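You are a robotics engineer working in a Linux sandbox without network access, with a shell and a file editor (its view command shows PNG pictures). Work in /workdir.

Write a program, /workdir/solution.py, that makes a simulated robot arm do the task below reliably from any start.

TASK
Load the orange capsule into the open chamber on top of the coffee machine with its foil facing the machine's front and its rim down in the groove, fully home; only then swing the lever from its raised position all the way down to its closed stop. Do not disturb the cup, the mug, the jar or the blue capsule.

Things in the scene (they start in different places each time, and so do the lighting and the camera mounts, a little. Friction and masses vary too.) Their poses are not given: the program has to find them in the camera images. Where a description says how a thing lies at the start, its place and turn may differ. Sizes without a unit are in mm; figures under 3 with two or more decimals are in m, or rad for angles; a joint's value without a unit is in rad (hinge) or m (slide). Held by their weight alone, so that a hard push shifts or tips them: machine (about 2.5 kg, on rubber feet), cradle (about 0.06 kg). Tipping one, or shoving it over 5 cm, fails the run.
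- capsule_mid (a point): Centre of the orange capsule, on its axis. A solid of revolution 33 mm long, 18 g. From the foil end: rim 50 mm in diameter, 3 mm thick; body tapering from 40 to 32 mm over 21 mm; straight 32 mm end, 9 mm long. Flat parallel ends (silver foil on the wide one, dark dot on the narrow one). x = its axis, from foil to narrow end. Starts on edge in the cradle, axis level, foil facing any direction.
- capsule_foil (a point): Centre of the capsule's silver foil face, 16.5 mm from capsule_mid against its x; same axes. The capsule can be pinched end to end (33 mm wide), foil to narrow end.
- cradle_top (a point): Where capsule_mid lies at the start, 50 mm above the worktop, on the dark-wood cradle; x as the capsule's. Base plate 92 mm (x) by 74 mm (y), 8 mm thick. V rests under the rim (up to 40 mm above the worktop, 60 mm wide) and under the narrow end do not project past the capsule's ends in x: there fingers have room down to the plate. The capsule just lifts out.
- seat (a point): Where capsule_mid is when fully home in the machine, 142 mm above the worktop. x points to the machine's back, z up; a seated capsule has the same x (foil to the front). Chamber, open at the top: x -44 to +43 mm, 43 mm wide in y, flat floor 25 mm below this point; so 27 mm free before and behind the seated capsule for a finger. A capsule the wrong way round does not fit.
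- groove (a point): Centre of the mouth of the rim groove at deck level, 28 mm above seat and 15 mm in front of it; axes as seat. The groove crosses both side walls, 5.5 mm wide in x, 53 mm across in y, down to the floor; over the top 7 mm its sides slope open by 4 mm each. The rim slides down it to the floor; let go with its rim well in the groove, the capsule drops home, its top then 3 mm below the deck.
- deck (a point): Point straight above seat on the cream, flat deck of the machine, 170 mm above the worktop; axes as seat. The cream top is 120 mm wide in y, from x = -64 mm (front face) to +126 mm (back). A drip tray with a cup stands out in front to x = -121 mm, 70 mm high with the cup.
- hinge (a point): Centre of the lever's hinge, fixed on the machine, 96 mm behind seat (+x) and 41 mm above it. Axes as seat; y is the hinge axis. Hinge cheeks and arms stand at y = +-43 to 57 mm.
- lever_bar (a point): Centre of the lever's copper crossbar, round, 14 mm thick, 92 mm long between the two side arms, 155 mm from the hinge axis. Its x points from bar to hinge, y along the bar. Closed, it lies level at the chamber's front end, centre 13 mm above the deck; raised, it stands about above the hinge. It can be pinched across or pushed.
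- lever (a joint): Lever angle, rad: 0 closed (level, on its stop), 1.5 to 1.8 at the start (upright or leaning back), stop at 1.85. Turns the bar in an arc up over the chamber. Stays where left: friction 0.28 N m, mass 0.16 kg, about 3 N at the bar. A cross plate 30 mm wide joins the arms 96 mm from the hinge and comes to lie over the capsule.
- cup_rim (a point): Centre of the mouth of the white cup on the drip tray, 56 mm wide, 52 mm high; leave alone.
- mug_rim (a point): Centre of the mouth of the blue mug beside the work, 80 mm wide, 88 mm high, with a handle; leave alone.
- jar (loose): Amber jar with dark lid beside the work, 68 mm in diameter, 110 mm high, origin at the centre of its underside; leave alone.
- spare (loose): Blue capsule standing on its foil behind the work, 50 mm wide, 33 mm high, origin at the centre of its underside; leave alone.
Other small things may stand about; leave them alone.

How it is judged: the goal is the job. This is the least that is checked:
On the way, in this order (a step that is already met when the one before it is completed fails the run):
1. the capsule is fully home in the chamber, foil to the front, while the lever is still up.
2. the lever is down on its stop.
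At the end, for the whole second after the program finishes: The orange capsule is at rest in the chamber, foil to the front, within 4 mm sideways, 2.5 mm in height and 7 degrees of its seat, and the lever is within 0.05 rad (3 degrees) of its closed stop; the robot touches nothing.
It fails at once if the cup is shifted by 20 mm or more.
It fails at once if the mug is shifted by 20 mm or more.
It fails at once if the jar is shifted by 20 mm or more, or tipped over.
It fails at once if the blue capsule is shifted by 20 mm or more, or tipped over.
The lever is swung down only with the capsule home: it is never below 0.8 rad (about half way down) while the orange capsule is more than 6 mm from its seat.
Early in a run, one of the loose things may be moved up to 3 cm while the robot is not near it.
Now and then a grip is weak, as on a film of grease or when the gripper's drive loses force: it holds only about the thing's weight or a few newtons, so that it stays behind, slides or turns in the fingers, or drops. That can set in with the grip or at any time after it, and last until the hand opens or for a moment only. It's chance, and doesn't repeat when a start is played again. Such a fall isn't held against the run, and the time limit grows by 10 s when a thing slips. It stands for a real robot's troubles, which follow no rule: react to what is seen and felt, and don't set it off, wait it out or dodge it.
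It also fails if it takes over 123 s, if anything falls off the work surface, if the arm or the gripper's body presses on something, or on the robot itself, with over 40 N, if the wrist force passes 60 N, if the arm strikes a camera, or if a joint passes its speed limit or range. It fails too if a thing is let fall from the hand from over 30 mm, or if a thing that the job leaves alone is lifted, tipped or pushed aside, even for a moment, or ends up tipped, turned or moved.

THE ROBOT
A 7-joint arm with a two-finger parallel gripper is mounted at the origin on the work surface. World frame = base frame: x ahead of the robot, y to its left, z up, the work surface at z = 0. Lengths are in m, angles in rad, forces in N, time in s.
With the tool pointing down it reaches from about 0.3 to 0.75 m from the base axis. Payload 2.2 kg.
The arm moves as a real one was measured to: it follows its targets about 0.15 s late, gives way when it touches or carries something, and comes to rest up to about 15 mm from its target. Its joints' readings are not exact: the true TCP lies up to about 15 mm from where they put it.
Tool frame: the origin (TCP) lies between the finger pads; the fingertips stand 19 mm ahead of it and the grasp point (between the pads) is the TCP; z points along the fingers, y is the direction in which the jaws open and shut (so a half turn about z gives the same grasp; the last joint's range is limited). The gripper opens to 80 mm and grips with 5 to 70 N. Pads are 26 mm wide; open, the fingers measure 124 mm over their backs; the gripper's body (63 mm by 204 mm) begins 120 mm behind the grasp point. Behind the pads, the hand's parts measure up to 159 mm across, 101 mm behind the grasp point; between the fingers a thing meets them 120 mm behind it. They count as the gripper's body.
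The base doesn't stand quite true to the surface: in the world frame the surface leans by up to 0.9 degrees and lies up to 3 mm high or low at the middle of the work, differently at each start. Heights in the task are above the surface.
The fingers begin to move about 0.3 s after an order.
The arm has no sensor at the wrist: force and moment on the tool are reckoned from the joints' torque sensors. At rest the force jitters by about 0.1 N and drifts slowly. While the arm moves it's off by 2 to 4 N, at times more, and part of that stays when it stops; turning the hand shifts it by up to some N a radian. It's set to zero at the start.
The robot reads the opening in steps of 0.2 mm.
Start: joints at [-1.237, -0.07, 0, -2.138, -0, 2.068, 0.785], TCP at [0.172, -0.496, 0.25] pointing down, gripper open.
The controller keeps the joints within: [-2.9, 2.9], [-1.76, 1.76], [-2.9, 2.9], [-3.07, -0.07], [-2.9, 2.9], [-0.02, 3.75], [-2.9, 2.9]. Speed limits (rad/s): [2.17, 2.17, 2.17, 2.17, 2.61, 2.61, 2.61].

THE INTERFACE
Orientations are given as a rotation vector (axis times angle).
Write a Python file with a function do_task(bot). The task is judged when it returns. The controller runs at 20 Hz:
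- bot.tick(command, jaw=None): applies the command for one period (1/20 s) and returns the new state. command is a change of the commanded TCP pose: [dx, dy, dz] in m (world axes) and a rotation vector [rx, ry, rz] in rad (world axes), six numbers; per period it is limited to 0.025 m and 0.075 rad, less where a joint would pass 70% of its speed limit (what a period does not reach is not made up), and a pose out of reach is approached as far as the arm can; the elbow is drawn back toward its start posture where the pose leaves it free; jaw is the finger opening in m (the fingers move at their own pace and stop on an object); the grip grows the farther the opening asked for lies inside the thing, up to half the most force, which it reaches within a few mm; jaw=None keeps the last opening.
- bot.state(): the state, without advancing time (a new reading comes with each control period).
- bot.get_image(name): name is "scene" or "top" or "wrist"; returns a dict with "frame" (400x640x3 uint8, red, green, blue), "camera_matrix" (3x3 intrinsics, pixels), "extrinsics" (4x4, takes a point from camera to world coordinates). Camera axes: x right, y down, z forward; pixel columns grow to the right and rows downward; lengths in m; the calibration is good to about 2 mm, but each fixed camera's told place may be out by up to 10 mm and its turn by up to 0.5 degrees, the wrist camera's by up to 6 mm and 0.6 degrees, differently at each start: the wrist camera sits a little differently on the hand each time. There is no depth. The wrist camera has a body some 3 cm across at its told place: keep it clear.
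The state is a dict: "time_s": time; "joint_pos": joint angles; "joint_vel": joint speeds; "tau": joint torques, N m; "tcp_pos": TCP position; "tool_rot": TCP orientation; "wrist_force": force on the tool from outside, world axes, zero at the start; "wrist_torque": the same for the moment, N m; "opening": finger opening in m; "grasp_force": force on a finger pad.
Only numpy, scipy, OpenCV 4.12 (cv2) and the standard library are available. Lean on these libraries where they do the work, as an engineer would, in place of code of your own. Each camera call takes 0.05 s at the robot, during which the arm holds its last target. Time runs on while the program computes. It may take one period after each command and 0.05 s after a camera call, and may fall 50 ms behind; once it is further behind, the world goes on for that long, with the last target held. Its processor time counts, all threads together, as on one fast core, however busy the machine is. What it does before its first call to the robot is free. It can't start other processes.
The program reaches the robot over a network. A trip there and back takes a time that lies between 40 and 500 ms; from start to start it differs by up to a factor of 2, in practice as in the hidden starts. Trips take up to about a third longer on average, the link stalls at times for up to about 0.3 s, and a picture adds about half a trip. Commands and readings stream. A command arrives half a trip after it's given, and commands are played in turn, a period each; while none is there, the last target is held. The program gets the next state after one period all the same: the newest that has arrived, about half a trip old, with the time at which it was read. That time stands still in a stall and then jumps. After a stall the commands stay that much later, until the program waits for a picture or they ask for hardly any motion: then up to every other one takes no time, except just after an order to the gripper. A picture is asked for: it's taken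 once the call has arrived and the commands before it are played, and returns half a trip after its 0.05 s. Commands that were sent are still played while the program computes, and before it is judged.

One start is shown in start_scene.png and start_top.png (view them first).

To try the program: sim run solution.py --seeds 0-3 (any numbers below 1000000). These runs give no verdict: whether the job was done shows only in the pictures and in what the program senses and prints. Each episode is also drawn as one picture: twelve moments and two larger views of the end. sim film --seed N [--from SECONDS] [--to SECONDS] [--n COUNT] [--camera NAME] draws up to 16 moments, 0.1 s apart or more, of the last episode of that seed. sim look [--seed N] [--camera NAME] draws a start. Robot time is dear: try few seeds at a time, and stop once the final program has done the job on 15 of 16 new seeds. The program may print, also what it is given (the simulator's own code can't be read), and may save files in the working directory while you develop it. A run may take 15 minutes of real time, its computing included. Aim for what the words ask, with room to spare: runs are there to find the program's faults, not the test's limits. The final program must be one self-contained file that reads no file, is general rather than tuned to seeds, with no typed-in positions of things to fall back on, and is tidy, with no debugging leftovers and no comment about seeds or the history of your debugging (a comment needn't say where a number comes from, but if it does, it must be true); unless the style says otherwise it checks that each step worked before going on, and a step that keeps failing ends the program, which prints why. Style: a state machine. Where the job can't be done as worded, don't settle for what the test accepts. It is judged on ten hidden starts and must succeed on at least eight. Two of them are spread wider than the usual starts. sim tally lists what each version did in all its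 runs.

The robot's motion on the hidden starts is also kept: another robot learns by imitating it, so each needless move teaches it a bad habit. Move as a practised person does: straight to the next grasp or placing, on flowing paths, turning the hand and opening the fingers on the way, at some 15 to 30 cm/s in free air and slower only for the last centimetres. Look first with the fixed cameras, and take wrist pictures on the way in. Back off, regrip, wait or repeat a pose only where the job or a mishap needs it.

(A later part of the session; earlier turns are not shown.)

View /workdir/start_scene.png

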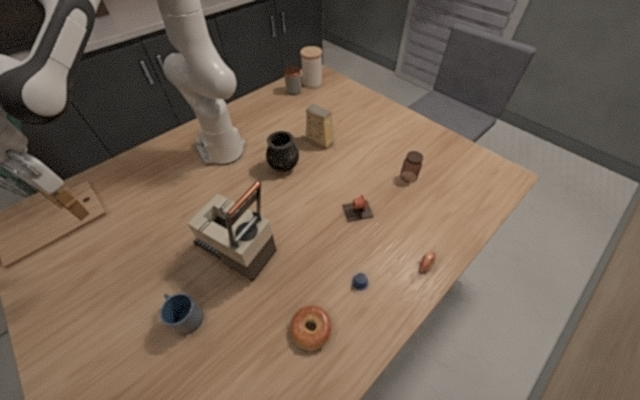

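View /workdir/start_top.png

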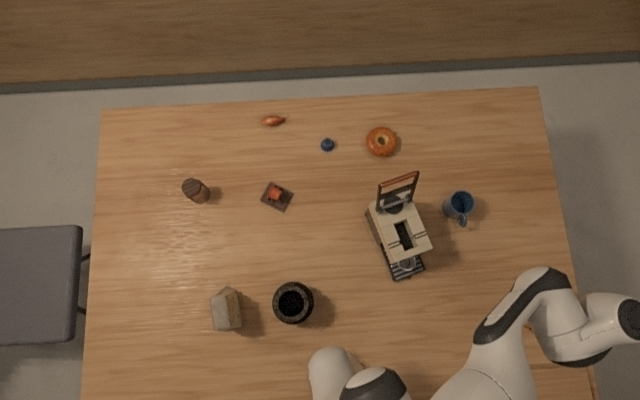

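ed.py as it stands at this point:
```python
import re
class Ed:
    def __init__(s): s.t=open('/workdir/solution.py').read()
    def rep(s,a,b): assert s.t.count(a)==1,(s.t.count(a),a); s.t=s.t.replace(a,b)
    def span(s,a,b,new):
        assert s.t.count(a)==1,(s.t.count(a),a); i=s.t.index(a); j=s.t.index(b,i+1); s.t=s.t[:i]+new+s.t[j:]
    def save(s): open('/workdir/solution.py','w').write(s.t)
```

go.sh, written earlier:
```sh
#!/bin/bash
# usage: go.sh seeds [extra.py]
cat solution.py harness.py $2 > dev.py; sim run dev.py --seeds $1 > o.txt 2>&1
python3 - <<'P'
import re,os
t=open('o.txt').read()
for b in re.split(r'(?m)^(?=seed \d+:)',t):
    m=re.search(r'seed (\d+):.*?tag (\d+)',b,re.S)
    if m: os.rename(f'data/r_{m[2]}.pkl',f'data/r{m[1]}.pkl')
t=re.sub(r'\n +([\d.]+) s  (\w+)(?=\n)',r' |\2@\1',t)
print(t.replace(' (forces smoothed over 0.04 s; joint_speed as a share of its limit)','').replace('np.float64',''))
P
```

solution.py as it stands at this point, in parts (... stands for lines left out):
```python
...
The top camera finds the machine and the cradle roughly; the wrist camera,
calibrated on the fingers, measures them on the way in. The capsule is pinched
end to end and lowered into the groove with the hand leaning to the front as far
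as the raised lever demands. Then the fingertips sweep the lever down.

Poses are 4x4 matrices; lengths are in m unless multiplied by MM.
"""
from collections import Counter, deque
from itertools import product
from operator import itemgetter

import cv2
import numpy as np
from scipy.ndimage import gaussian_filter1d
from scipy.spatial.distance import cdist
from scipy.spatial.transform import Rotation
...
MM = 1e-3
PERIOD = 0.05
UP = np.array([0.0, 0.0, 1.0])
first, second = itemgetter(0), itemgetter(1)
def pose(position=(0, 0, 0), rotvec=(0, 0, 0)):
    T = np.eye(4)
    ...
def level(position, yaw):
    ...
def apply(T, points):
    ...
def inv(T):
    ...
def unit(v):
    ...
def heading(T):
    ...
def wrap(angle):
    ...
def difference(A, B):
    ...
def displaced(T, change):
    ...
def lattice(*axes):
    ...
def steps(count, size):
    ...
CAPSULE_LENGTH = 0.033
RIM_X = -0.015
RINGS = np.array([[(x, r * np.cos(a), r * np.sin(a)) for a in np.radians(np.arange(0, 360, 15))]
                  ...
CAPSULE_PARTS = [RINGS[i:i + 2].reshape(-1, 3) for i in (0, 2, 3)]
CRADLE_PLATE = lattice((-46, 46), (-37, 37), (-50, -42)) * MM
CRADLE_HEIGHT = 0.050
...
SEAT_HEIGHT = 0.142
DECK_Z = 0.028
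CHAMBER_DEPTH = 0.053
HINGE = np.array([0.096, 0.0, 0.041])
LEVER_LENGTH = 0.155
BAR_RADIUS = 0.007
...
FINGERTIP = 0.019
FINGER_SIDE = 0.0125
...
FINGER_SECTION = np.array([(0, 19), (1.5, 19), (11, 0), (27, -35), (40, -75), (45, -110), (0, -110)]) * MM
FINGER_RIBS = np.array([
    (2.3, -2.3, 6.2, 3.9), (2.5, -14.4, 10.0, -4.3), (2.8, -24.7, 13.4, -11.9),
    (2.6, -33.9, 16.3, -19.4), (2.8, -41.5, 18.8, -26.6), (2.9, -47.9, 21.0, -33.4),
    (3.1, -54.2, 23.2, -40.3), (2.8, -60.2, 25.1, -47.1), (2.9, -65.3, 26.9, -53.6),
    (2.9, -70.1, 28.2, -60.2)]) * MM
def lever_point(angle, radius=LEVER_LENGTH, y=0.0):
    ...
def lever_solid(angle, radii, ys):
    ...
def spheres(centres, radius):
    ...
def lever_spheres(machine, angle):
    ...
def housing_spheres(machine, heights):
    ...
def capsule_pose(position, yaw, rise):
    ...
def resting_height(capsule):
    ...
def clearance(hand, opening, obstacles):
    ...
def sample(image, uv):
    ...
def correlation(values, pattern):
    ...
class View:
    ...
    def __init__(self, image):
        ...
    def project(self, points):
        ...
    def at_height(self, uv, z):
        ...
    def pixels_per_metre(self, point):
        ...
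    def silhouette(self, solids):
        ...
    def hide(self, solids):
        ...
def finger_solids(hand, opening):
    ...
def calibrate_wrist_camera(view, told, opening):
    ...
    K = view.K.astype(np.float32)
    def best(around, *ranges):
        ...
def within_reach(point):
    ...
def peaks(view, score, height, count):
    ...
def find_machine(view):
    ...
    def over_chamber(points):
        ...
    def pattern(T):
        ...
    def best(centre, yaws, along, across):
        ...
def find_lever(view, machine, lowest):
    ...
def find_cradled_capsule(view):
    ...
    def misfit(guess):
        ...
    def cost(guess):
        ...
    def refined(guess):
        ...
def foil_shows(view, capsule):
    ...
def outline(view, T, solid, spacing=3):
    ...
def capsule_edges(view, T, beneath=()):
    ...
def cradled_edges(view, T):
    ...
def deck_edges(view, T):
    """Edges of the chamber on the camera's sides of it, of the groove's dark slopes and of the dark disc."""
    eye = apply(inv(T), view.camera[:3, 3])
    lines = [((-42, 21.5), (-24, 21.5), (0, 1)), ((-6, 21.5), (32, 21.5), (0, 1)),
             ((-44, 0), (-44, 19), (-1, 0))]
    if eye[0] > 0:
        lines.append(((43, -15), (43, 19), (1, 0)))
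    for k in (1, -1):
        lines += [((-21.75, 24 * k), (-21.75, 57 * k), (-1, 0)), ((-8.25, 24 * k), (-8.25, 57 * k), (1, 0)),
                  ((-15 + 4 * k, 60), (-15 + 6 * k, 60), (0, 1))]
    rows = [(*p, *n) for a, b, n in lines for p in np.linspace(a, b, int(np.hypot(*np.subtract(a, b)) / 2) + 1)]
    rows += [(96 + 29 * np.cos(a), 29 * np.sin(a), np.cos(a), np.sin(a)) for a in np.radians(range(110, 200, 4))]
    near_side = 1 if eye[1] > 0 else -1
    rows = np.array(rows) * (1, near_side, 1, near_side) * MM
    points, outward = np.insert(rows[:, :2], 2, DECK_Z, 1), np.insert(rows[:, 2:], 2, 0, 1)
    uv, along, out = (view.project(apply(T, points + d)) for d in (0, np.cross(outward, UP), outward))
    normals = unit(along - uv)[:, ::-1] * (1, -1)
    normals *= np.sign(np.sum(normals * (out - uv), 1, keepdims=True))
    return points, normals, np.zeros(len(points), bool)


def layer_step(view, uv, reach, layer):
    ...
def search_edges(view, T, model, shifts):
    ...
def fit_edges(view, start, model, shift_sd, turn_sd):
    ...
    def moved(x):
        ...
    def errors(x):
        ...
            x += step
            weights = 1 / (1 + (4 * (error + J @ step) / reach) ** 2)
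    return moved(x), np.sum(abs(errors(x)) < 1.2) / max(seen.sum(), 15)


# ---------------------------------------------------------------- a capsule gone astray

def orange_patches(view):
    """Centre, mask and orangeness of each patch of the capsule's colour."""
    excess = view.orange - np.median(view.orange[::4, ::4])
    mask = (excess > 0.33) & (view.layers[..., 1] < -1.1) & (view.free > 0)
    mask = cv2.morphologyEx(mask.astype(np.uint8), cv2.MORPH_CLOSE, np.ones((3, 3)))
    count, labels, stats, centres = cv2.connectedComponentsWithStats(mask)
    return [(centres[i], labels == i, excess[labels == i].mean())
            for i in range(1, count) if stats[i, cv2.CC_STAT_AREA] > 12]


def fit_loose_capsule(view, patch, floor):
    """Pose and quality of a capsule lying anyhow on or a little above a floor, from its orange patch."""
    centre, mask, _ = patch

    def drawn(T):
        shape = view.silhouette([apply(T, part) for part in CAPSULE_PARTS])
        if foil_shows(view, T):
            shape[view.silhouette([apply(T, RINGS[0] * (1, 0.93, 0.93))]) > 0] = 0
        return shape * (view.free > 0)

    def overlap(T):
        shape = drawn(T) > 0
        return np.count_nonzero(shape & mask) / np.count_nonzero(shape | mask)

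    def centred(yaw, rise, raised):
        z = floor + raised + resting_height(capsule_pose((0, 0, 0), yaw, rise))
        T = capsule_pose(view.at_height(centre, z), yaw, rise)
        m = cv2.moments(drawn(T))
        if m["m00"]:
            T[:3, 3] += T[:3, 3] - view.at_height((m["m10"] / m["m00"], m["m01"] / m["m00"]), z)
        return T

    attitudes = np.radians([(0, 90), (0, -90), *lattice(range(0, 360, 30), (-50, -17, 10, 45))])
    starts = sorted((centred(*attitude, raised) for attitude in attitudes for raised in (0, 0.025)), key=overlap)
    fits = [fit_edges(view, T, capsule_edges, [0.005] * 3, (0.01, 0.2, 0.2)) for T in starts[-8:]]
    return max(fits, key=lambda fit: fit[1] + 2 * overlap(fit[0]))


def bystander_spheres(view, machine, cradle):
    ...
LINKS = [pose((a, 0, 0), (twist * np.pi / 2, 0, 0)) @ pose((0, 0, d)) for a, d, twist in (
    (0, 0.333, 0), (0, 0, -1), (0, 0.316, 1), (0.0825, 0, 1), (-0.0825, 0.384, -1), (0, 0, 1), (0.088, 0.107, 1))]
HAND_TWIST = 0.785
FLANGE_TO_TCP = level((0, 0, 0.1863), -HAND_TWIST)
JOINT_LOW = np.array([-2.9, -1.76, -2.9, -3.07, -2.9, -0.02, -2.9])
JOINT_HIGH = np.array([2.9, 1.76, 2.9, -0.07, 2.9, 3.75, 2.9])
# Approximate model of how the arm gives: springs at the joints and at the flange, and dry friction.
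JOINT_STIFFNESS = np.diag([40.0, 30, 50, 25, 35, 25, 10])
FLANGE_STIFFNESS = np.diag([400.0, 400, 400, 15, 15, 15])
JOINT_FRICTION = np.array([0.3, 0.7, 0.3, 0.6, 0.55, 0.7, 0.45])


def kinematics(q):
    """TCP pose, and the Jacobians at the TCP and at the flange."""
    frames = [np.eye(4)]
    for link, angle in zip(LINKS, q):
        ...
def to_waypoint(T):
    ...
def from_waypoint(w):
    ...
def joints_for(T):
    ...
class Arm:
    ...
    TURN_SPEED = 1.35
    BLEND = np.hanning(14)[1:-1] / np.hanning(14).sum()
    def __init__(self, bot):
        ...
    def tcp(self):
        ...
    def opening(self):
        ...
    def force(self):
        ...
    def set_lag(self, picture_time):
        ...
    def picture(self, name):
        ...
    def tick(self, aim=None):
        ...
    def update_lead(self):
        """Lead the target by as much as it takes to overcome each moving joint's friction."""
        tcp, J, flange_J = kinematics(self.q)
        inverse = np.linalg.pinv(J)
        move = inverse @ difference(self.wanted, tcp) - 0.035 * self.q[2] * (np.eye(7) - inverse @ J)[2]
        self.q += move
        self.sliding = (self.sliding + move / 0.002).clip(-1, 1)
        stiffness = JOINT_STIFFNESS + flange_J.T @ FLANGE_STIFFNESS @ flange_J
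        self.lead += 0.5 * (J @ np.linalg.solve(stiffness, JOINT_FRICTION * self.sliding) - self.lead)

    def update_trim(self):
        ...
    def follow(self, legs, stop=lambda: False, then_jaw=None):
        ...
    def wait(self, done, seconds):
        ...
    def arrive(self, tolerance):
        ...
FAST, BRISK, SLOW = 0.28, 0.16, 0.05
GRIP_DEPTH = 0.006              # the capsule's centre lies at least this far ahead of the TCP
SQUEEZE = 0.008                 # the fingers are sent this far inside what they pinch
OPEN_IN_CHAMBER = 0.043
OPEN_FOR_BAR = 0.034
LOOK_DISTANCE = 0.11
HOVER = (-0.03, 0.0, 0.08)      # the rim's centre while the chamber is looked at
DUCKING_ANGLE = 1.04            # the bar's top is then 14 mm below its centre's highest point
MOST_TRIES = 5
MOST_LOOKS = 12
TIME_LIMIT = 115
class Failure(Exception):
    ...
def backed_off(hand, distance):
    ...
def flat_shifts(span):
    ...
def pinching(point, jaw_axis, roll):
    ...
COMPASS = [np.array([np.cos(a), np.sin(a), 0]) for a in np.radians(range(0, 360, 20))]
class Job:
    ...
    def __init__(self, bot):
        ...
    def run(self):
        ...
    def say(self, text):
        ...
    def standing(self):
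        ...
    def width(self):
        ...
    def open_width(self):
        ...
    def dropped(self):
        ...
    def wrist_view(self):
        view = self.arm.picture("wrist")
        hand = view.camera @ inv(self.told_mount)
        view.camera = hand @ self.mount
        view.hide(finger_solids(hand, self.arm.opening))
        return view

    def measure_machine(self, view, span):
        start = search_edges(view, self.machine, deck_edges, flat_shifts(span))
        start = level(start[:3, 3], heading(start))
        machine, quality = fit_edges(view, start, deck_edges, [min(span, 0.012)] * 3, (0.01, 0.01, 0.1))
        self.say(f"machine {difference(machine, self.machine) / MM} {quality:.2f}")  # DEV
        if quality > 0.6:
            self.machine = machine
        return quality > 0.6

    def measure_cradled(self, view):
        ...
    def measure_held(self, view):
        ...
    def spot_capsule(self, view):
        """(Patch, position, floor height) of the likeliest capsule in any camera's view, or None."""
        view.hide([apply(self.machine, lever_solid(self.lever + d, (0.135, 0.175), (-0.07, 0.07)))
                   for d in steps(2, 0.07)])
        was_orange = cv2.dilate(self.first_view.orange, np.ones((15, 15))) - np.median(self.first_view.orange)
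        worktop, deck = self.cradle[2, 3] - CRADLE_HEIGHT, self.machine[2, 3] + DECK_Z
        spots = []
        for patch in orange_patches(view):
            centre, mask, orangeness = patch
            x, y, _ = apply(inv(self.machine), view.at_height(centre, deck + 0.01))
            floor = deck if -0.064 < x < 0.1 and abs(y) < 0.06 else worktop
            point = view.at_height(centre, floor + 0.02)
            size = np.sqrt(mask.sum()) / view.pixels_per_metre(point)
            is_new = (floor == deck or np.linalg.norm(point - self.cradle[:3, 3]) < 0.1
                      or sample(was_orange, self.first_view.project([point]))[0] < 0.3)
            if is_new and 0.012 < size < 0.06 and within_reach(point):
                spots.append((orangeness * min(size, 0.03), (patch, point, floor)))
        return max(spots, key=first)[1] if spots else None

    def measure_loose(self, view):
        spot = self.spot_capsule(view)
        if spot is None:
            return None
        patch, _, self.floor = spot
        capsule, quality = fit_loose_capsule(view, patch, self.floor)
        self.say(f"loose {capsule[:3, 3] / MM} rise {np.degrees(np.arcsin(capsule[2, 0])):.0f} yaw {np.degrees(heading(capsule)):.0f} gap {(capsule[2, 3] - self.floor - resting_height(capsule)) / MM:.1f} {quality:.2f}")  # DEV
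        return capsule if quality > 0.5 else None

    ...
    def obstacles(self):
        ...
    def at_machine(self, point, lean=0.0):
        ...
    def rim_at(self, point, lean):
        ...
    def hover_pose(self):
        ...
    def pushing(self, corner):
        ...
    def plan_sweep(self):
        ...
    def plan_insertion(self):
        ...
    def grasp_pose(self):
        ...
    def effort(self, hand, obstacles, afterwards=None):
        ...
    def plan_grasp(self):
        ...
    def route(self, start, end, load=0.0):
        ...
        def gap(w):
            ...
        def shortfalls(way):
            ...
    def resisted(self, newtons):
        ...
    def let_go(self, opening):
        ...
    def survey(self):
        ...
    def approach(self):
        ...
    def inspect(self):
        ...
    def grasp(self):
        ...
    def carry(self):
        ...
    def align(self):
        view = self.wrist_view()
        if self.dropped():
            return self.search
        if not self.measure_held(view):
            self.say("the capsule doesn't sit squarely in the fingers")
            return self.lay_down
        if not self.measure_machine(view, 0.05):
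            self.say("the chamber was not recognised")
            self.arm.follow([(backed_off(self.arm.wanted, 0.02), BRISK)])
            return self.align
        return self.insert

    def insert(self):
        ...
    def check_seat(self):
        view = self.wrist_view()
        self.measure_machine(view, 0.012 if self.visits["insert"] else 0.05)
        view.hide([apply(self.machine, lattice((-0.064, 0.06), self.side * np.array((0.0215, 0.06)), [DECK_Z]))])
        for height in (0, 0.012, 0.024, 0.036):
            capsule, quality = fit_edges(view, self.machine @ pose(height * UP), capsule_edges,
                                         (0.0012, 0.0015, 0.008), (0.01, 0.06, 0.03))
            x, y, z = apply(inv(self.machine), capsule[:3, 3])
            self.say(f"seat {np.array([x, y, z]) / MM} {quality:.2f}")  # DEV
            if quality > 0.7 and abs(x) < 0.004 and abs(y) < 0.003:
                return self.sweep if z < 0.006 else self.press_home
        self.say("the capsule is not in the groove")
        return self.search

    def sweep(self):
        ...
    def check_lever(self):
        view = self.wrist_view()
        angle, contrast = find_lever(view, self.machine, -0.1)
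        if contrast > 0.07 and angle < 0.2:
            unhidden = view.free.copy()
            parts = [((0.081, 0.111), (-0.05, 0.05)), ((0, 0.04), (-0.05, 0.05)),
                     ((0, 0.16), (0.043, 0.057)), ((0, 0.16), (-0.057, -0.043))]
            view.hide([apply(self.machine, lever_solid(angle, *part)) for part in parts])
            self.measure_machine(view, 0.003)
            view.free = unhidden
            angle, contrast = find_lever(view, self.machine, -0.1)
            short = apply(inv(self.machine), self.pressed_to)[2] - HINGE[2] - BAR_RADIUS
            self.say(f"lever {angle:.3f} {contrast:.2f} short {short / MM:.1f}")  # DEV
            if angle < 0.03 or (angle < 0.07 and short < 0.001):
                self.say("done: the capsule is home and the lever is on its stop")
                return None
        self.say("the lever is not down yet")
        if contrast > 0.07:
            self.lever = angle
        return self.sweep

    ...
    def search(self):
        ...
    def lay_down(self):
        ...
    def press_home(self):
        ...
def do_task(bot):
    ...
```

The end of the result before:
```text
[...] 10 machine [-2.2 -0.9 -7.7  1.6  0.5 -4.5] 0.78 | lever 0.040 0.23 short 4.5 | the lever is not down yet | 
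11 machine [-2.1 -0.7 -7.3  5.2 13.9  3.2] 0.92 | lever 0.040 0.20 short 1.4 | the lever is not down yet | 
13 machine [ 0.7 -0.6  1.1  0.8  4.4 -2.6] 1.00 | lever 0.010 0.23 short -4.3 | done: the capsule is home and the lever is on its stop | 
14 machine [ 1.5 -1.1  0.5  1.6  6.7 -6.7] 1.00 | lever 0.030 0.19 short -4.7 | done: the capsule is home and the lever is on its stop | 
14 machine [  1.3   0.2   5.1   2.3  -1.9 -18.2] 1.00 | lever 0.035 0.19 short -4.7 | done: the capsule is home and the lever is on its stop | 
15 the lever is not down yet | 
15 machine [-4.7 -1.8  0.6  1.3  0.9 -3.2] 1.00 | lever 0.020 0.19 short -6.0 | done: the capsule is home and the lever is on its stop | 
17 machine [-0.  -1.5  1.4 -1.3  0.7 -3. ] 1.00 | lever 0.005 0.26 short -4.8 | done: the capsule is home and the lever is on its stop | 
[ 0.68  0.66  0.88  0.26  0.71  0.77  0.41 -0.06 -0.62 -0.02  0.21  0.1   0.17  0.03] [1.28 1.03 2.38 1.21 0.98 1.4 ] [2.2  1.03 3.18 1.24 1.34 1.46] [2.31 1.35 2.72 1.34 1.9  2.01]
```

```bash
cd /workdir; python3 - <<'E'
from ed import *
e=Ed()
e.rep('''    if eye[0] > 0:
        lines.append(((43, -15), (43, 19), (1, 0)))
''','')
e.rep("on the camera's sides of it,","on the camera's side,")
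e.rep("JOINT_FRICTION = np.array([0.3, 0.7, 0.3, 0.6, 0.55, 0.7, 0.45])","JOINT_FRICTION = np.array([0.35, 0.65, 0.5, 0.33, 0.65, 0.75, 0.42])\nJOINT_BIAS = np.array([0, -0.6, 0, 0.2, 0, 0.17, 0])")
e.rep("JOINT_FRICTION * self.sliding)","JOINT_FRICTION * self.sliding + JOINT_BIAS)")
e.rep("[min(span, 0.012)] * 3","(0.012, 0.012, height_sd)")
e.rep("def measure_machine(self, view, span):","def measure_machine(self, view, span, height_sd=0.012):")
e.rep("self.measure_machine(view, 0.003)","self.measure_machine(view, 0.006, height_sd=0.0005)")
e.rep("self.measure_machine(view, 0.012 if self.visits[\"insert\"] else 0.05)","self.measure_machine(view, 0.05)")
e.span("            short = apply(inv(self.machine), self.pressed_to)","                self.say(\"done",'''            aside, _, short = apply(inv(self.machine), self.pressed_to) - lever_point(0) - BAR_RADIUS * UP
            self.say(f"lever {angle:.3f} {contrast:.2f} short {short / MM:.1f} {aside / MM:.1f}")  # DEV
            if angle < 0.09 and short < 0.003 and abs(aside) < FINGER_SIDE:
''')
e.span("def orange_patches","def fit_loose",'''def patches(mask):
    """Centre and mask of each connected part of a mask."""
    count, labels, stats, centres = cv2.connectedComponentsWithStats(mask)
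    return [(centres[i], labels == i) for i in range(1, count) if stats[i, cv2.CC_STAT_AREA] > 12]


def orange_patches(view):
    """Each patch of the capsule's colour, with its orangeness."""
    excess = view.orange - np.median(view.orange[::4, ::4])
    mask = (excess > 0.33) & (view.layers[..., 1] < -1.1) & (view.free > 0)
    mask = cv2.morphologyEx(mask.astype(np.uint8), cv2.MORPH_CLOSE, np.ones((3, 3)))
    return [Patch(centre, part, excess[part].mean(), False) for centre, part in patches(mask)]


def foil_patches(view, machine):
    """Each round grey patch with a reddish edge: from above, all there is to see of a capsule foil up."""
    excess = view.red - np.percentile(view.red[::4, ::4], 65)
    housing = view.silhouette([apply(machine, lattice((-0.066, 0.128), (-0.062, 0.062), (-0.03, DECK_Z)))])
    mask = (excess < -0.09) & (view.red > -0.1) & (view.free > housing)
    found = []
    for centre, part in patches(cv2.morphologyEx(mask.astype(np.uint8), cv2.MORPH_OPEN, np.ones((5, 5)))):
        shape = part.astype(np.uint8)
        roundness = part.sum() / (np.pi * cv2.minEnclosingCircle(cv2.findNonZero(shape))[1] ** 2)
        edge = excess[cv2.dilate(shape, np.ones((9, 9))) > shape]
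        if roundness > 0.3 and np.percentile(edge, 85) > 0.03:
            found.append(Patch(centre, part, 0.9 if roundness > 0.85 else 0.3 * roundness, True))
    return found


''')
e.rep("def patches(mask):","Patch = namedtuple(\"Patch\", \"centre mask likeness is_foil\")\n\n\ndef patches(mask):")
e.rep("Counter, deque","Counter, deque, namedtuple")
e.rep("    centre, mask, _ = patch\n","    centre, mask = patch.centre, patch.mask\n")
e.span("        for patch in orange_patches(view):","        return max(spots",'''        for patch in orange_patches(view) + foil_patches(view, self.machine):
            x, y, _ = apply(inv(self.machine), view.at_height(patch.centre, deck + 0.01))
            floor = deck if -0.064 < x < 0.1 and abs(y) < 0.06 else worktop
            point = view.at_height(patch.centre, floor + (CAPSULE_LENGTH if patch.is_foil else 0.02))
            size = np.sqrt(patch.mask.sum()) / view.pixels_per_metre(point)
            is_new = floor == deck or cdist([point], self.bystanders[:, :3]).min(initial=1) > 0.03
            if is_new and (0.02 if patch.is_foil else 0.012) < size < 0.055 and within_reach(point):
                spots.append((patch.likeness * min(size, 0.03), (patch, point, floor)))
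''')
e.span("        was_orange =","        worktop, deck","")
e.rep('''        patch, _, self.floor = spot
''','''        patch, point, self.floor = spot
        if patch.is_foil:
            self.say(f"foil {point / MM} {patch.likeness:.2f}")  # DEV
            return capsule_pose(point - CAPSULE_LENGTH / 2 * UP, 0, -np.pi / 2)
''')
e.save()
E
sed -i '/# friction scale/,$d' t7.py; python3 t7.py; (cat drop.py; echo "_WHEN=('carry',-0,26)") > x.py; ./go.sh 18-23 x.py | grep -v drawn
```

```text
2 machine [-0.3 -2.4 -0.1 -1.3  2.4 -4.8] 1.00 | lever 0.010 0.26 short -3.6 -1.8 | done: the capsule is home and the lever is on its stop | 
3 machine [ 1.3 -0.8 -0.1  1.3 11.6 -2.4] 0.96 | lever 0.015 0.25 short -6.0 -3.2 | done: the capsule is home and the lever is on its stop | 
4 machine [-1.1  0.1  0.1  2.2  6.2 -2.8] 0.86 | lever -0.050 0.17 short -3.3 -0.5 | done: the capsule is home and the lever is on its stop | 
5 machine [ 0.7  0.6 -0.   0.9  7.4 -0.1] 1.00 | lever 0.015 0.27 short -4.7 -2.1 | done: the capsule is home and the lever is on its stop | 
6 machine [-1.1 -0.3  0.1  1.5  5.  -3.9] 0.78 | lever 0.005 0.22 short -3.7 -0.1 | done: the capsule is home and the lever is on its stop | 
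7 machine [-1.3  2.7 -0.   2.1  7.7  3.3] 1.00 | lever 0.030 0.22 short -0.3 1.4 | done: the capsule is home and the lever is on its stop | 
8 machine [-0.5 -1.   0.1 -0.3  1.9 -8.5] 0.80 | lever 0.010 0.24 short -3.8 -0.1 | done: the capsule is home and the lever is on its stop | 
9 machine [ 1.2  0.3 -0.1 -2.   2.8 -4.2] 1.00 | lever 0.015 0.16 short -2.2 -1.9 | done: the capsule is home and the lever is on its stop | 
10 machine [-1.1 -1.2  0.1  1.6  2.6 -2.2] 0.77 | lever 0.005 0.22 short -3.3 -0.0 | done: the capsule is home and the lever is on its stop | 
11 machine [-0.8 -1.1  0.   5.2 13.6 -2.3] 0.89 | lever 0.015 0.21 short -5.9 -1.6 | done: the capsule is home and the lever is on its stop | 
13 machine [ 0.5 -0.5 -0.1  1.   4.6 -2.3] 1.00 | lever 0.010 0.24 short -3.1 -2.5 | done: the capsule is home and the lever is on its stop | 
14 machine [ 1.3 -1.2 -0.1  1.4  6.2 -6.2] 1.00 | lever 0.030 0.19 short -4.0 -2.4 | done: the capsule is home and the lever is on its stop | 
14 machine [  0.1  -0.1  -0.1   5.2  -2.8 -11.9] 1.00 | lever 0.055 0.19 short 0.6 -0.3 | done: the capsule is home and the lever is on its stop | 
15 the lever is not down yet | 
15 machine [-4.9 -1.8 -0.1  2.   1.3 -1.6] 1.00 | lever 0.020 0.19 short -5.4 3.9 | done: the capsule is home and the lever is on its stop | 
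17 machine [-0.3 -1.5 -0.  -0.8  1.5 -3.7] 1.00 | lever 0.010 0.26 short -3.5 -0.8 | done: the capsule is home and the lever is on its stop | 
seed 18: ran (54.05 s, 0.97 s of it while the program computed)
  peaks: {'wrist_N': 32.45, 'joint_speed': 0.67}
  printed: |survey@0.00
      0.73 s  lag 9 match 0.91 score 0.95 lever 1.670 |approach@0.73 |inspect@3.38
      3.96 s  capsule [(1.0), (0.44)] [  6.  -17.4   7.8 -17.4 -24.1  19.5] |grasp@3.96
      6.08 s  grasped [-1.   0.4  5.2] side -1 roll 0.00 0.0328 |carry@6.08
        DROP at 19 |align@8.13 |search@8.56
     10.03 s  spot wrist [584.2 -19.6  27.8] |inspect@11.42
     11.83 s  loose [576.1 -17.7  23.5] rise -19 yaw 1 gap -4.8 1.00 |approach@11.83 |inspect@13.49
     13.96 s  loose [571.7 -20.4  23.1] rise -18 yaw 2 gap -5.0 1.00 |grasp@13.96
     16.08 s  grasped [ 1.8  2.7 12. ] side -1 roll -0.35 0.0314 |carry@16.08 |align@18.26
     18.69 s  held [-1.9  0.1 10.9] [ 1.8  0.  12. ] 1.00
     18.69 s  machine [ 2.5  5.9  3.9 -2.9 -8.5 10.8] 0.99 |insert@18.69
     20.74 s  in [-0.7  0.8  3.8 -1.6  7.9 -0.7] lean 2.5 h 0.003 reached 0.0074 |check_seat@22.44
     22.88 s  machine [-0.1  0.  -0.7 -2.3 -1.1 -1.9] 1.00
     22.88 s  seat [ 0.1 -2.   1.3] 1.00 |sweep@22.88
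     27.48 s  down [ 0.6 -3.  -0.8] |check_lever@28.48
     28.93 s  the lever is not down yet |sweep@28.93
     33.47 s  down [-0.7 -3.8  0.6] |check_lever@34.48
     35.02 s  the lever is not down yet |sweep@35.02
     39.42 s  down [-0.  -2.3  0.1] |check_lever@40.42
     40.87 s  the lever is not down yet |sweep@40.87
     45.27 s  down [ 0.6 -2.2  0.5] |check_lever@46.27
     46.74 s  the lever is not down yet |sweep@46.74
     51.14 s  down [-0.  -3.2  0.7] |check_lever@52.14
     52.58 s  the lever is not down yet
    Stopped: 'sweep' keeps having to be repeated
    tag 2684077
seed 19: ran (34.85 s, 0.96 s of it while the program computed)
  peaks: {'wrist_N': 7.89, 'joint_speed': 0.5}
  printed: |survey@0.00
      0.67 s  lag 8 match 0.85 score 0.94 lever 1.610 |approach@0.67 |inspect@3.89
      4.35 s  capsule [(1.0), (0.52)] [ -2.8 -17.7   9.   14.6 -11.8 -23.6] |grasp@4.35
      6.42 s  grasped [ 1.4 -0.4  5.1] side 1 roll 0.00 0.0338 |carry@6.42
        DROP at 18 |search@8.75
     10.06 s  spot wrist [625.8  61.8  29. ] |inspect@13.17
     13.68 s  loose [613.2  46.3  27.8] rise -21 yaw -166 gap -2.0 0.98 |approach@13.68 |inspect@16.77
     17.22 s  loose [613.1  49.9  27.5] rise -19 yaw -167 gap -1.9 1.00 |grasp@17.22
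     19.24 s  grasped [-0.6  0.9 15.7] side 1 roll 0.00 0.0328 |carry@19.24 |align@22.99
     23.38 s  held [-3.  -0.1 16.4] [-0.6  0.  15.7] 1.00
     23.38 s  machine [  6.2  10.1   1.6  -2.4  -4.7 -16.8] 0.94 |insert@23.38
     25.43 s  in [-1.3  1.1  2.8 -2.1  7.6 -0.9] lean 4.5 h 0.003 reached 0.0069 |check_seat@27.07
     27.50 s  machine [-0.1 -0.3 -0.2 -0.1 -2.  -5.4] 1.00
     27.50 s  seat [ 1.7  2.4 -1.6] 1.00 |sweep@27.50
     32.04 s  down [-0.2  2.9  5.5] |check_lever@33.04
     33.43 s  machine [ 2.4 -2.  -0.   2.6  6.7  2. ] 1.00
     33.43 s  lever 0.035 0.24 short -5.6 -3.6
     33.43 s  done: the capsule is home and the lever is on its stop
    tag 1387915
seed 20: ran (42.49 s, 1.5 s of it while the program computed)
  peaks: {'wrist_N': 9.15, 'joint_speed': 0.73}
  printed: |survey@0.00
      0.80 s  lag 9 match 0.88 score 0.96 lever 1.775 |approach@0.80 |inspect@3.43
      4.03 s  capsule [(1.0), (0.56)] [  6.2   3.2   6.  -19.8 -32.2  -3.8] |grasp@4.03
      6.08 s  grasped [-0.6 -0.4  5.5] side 1 roll 0.00 0.0312 |carry@6.08
        DROP at 4 |search@7.77
      9.34 s  spot wrist [594.5 -84.8  26. ] |inspect@10.97
     11.47 s  loose [595.3 -81.   24.5] rise 87 yaw 133 gap 0.8 1.00 |approach@11.47 |inspect@13.03
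     13.51 s  loose [587.6 -82.2  19.8] rise 86 yaw 105 gap -4.4 1.00 |grasp@13.51
     15.84 s  grasped [11.3 -0.2 19.4] side 1 roll -0.79 0.0304 |lay_down@15.84 |inspect@22.07
     22.55 s  loose [ 404.1 -267.9   24. ] rise -18 yaw -127 gap -2.4 0.98 |approach@22.55 |inspect@24.39
     24.99 s  loose [ 401.1 -263.3   23.6] rise -16 yaw -126 gap -2.8 0.98 |grasp@24.99
     27.15 s  grasped [ 1.5 -1.  10.6] side 1 roll 0.00 0.0320 |carry@27.15 |align@29.71
     30.13 s  held [ 3.1 -0.1  8.5] [ 1.5 -0.  10.6] 1.00
     30.13 s  machine [ 2.  -2.6  2.4 -1.3 -8.2  7.2] 0.99 |insert@30.13
     32.26 s  in [-0.1  0.5  3.3 -0.9  6.9  0.1] lean 0.5 h 0.003 reached 0.0064 |check_seat@33.99
     34.64 s  machine [ 0.1 -0.1 -0.1  0.2 -1.6  0.6] 1.00
     34.64 s  seat [-0.2 -0.5  2.4] 0.97 |sweep@34.64
     39.50 s  down [-5.9 -4.   6.9] |check_lever@40.49
     41.02 s  machine [-0.4  0.5  0.   0.2  9.8 -5.3] 0.78
     41.02 s  lever 0.020 0.21 short -4.4 -0.8
     41.02 s  done: the capsule is home and the lever is on its stop
    tag 8236708
seed 21: ran (39.63 s, 0.94 s of it while the program computed)
  peaks: {'wrist_N': 10.95, 'joint_speed': 0.74}
  printed: |survey@0.00
      0.56 s  lag 7 match 0.91 score 0.93 lever 1.640 |approach@0.56 |inspect@4.14
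      4.56 s  capsule [(0.99), (0.42)] [  2.6 -13.1   6.  -12.4  -0.3   1.6] |grasp@4.56
      6.60 s  grasped [ 1.  -0.7  6.1] side -1 roll 0.00 0.0338 |carry@6.60
        DROP at 13 |search@8.70
     10.12 s  spot wrist [514.4 -18.3  26. ] |inspect@10.93
     11.33 s  loose [511.9 -22.7  23.9] rise 88 yaw 136 gap 0.6 1.00 |approach@11.33 |inspect@13.03
     13.37 s  loose [515.7 -20.8  23.6] rise 89 yaw -155 gap 0.8 1.00 |grasp@13.37
     15.51 s  grasped [ 6.8 -0.9 18.6] side -1 roll -0.79 0.0304 |lay_down@15.51 |inspect@20.73
     21.13 s  loose [533.1 -20.5  24.3] rise -17 yaw -51 gap -1.9 1.00 |approach@21.13 |inspect@23.05
     23.43 s  loose [527.5 -22.8  22.1] rise -21 yaw -53 gap -4.7 1.00 |grasp@23.43
     25.44 s  grasped [-0.3 -1.2 13.5] side 1 roll 0.00 0.0336 |carry@25.44 |align@27.91
     28.27 s  held [ 0.8  0.2 10.8] [-0.3 -0.  13.5] 1.00
     28.27 s  machine [-5.9 -3.2  4.9 -3.7 -5.6 18. ] 0.99 |insert@28.27
     30.32 s  in [-1.1 -0.1  3.1 -4.1  4.   0.2] lean 3.5 h 0.003 reached 0.0070 |check_seat@31.93
     32.29 s  machine [-0.4  0.  -0.3  0.3 -0.1  0.5] 1.00
     32.29 s  seat [ 0.4 -0.1  4. ] 1.00 |sweep@32.29
     36.85 s  down [-2.1  1.9  9.7] |check_lever@37.84
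     38.22 s  machine [-1.5 -0.9 -0.1  1.5  4.2 -7.7] 0.98
     38.22 s  lever 0.015 0.23 short -1.3 0.5
     38.22 s  done: the capsule is home and the lever is on its stop
    tag 7294020
seed 22: ran (32.8 s, 0.86 s of it while the program computed)
  peaks: {'wrist_N': 8.71, 'joint_speed': 0.66}
  printed: |survey@0.00
      0.94 s  lag 10 match 0.89 score 0.92 lever 1.740 |approach@0.94 |inspect@3.62
      4.22 s  capsule [(1.0), (0.49)] [ 11.4  -4.5   4.2 -28.6  -1.1  35.2] |grasp@4.22
      6.62 s  grasped [ 1.  -0.2  4.9] side -1 roll 0.00 0.0312 |carry@6.62
        DROP at 8 |search@8.77
     10.77 s  spot wrist [524.3 -40.8  24.2] |inspect@11.93
     12.53 s  loose [520.3 -34.1  21.9] rise -19 yaw -80 gap -2.8 1.00 |approach@12.53 |inspect@14.22
     14.82 s  loose [518.2 -37.2  22.6] rise -15 yaw -79 gap -2.2 0.99 |grasp@14.82
     17.04 s  grasped [-0.3 -0.1 11.8] side 1 roll 0.00 0.0308 |carry@17.04 |align@19.67
     20.32 s  held [-0.4  0.2 13.2] [-0.3 -0.  11.8] 1.00
     20.32 s  machine [-0.7  2.5 -0.8 -0.7 -4.1  9.3] 0.92 |insert@20.32
     22.47 s  in [-0.6  0.   2.4 -0.4  2.4  3. ] lean 0.5 h 0.003 reached 0.0055 |check_seat@24.32
     24.94 s  machine [ 0.3  0.1 -0.2  0.7 -3.3  1.5] 0.93
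     24.94 s  seat [ 0.7 -0.1  3.8] 0.97 |sweep@24.94
     29.74 s  down [ 0.5 -0.3  5.9] |check_lever@30.76
     31.32 s  machine [ 0.1 -0.4 -0.1 -1.3  5.6 -5.2] 0.98
     31.32 s  lever 0.030 0.27 short -1.9 -0.1
     31.32 s  done: the capsule is home and the lever is on its stop
    tag 7591578
seed 23: ran (28.77 s, 0.43 s of it while the program computed)
  peaks: {'wrist_N': 4.99, 'joint_speed': 0.61}
  printed: |survey@0.00
      0.60 s  lag 8 match 0.87 score 0.91 lever 1.670 |approach@0.60 |inspect@3.76
      4.12 s  capsule [(1.0), (0.51)] [  8.2   1.1   7.7 -13.3  -8.8  17.3] |grasp@4.12
      6.13 s  grasped [0.  0.3 5.9] side 1 roll 0.00 0.0314 |carry@6.13
        DROP at 7 |search@7.58
      9.23 s  spot wrist [435.8 101.6  27.7] |inspect@10.32
     10.72 s  capsule [(1.0), (0.28)] [    9.8    -0.7    30.9    41.     -4.4 -1879.3] |approach@10.72 |inspect@11.83
     12.21 s  capsule [(1.0), (0.49)] [-1.1 -0.2 -1.7  7.9 -3.6 -5.5] |grasp@12.21
     14.46 s  grasped [ 0.6 -1.   6.2] side 1 roll 0.00 0.0310 |carry@14.46 |align@16.76
     17.29 s  held [-1.9  0.3  6.4] [ 0.6 -0.   6.2] 1.00
     17.29 s  machine [-3.1 -0.1  1.9 -1.   0.4  6.8] 0.95 |insert@17.29
     19.23 s  in [-0.6  0.   3.3 -0.8  3.9  0.9] lean 2.5 h 0.003 reached 0.0070 |check_seat@20.88
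     21.27 s  machine [ 0.7  0.3  2.8 -4.  -9.3  7.1] 0.97
     21.27 s  seat [ 0.  -0.9  3.4] 0.97 |sweep@21.27
     25.96 s  down [-5.2  5.9  4.9] |check_lever@26.93
     27.37 s  machine [-1.  -0.6 -0.   4.2  7.7 -7.5] 1.00
     27.37 s  lever 0.030 0.24 short -3.8 -5.2
     27.37 s  done: the capsule is home and the lever is on its stop
    tag 2397490
6 run
```

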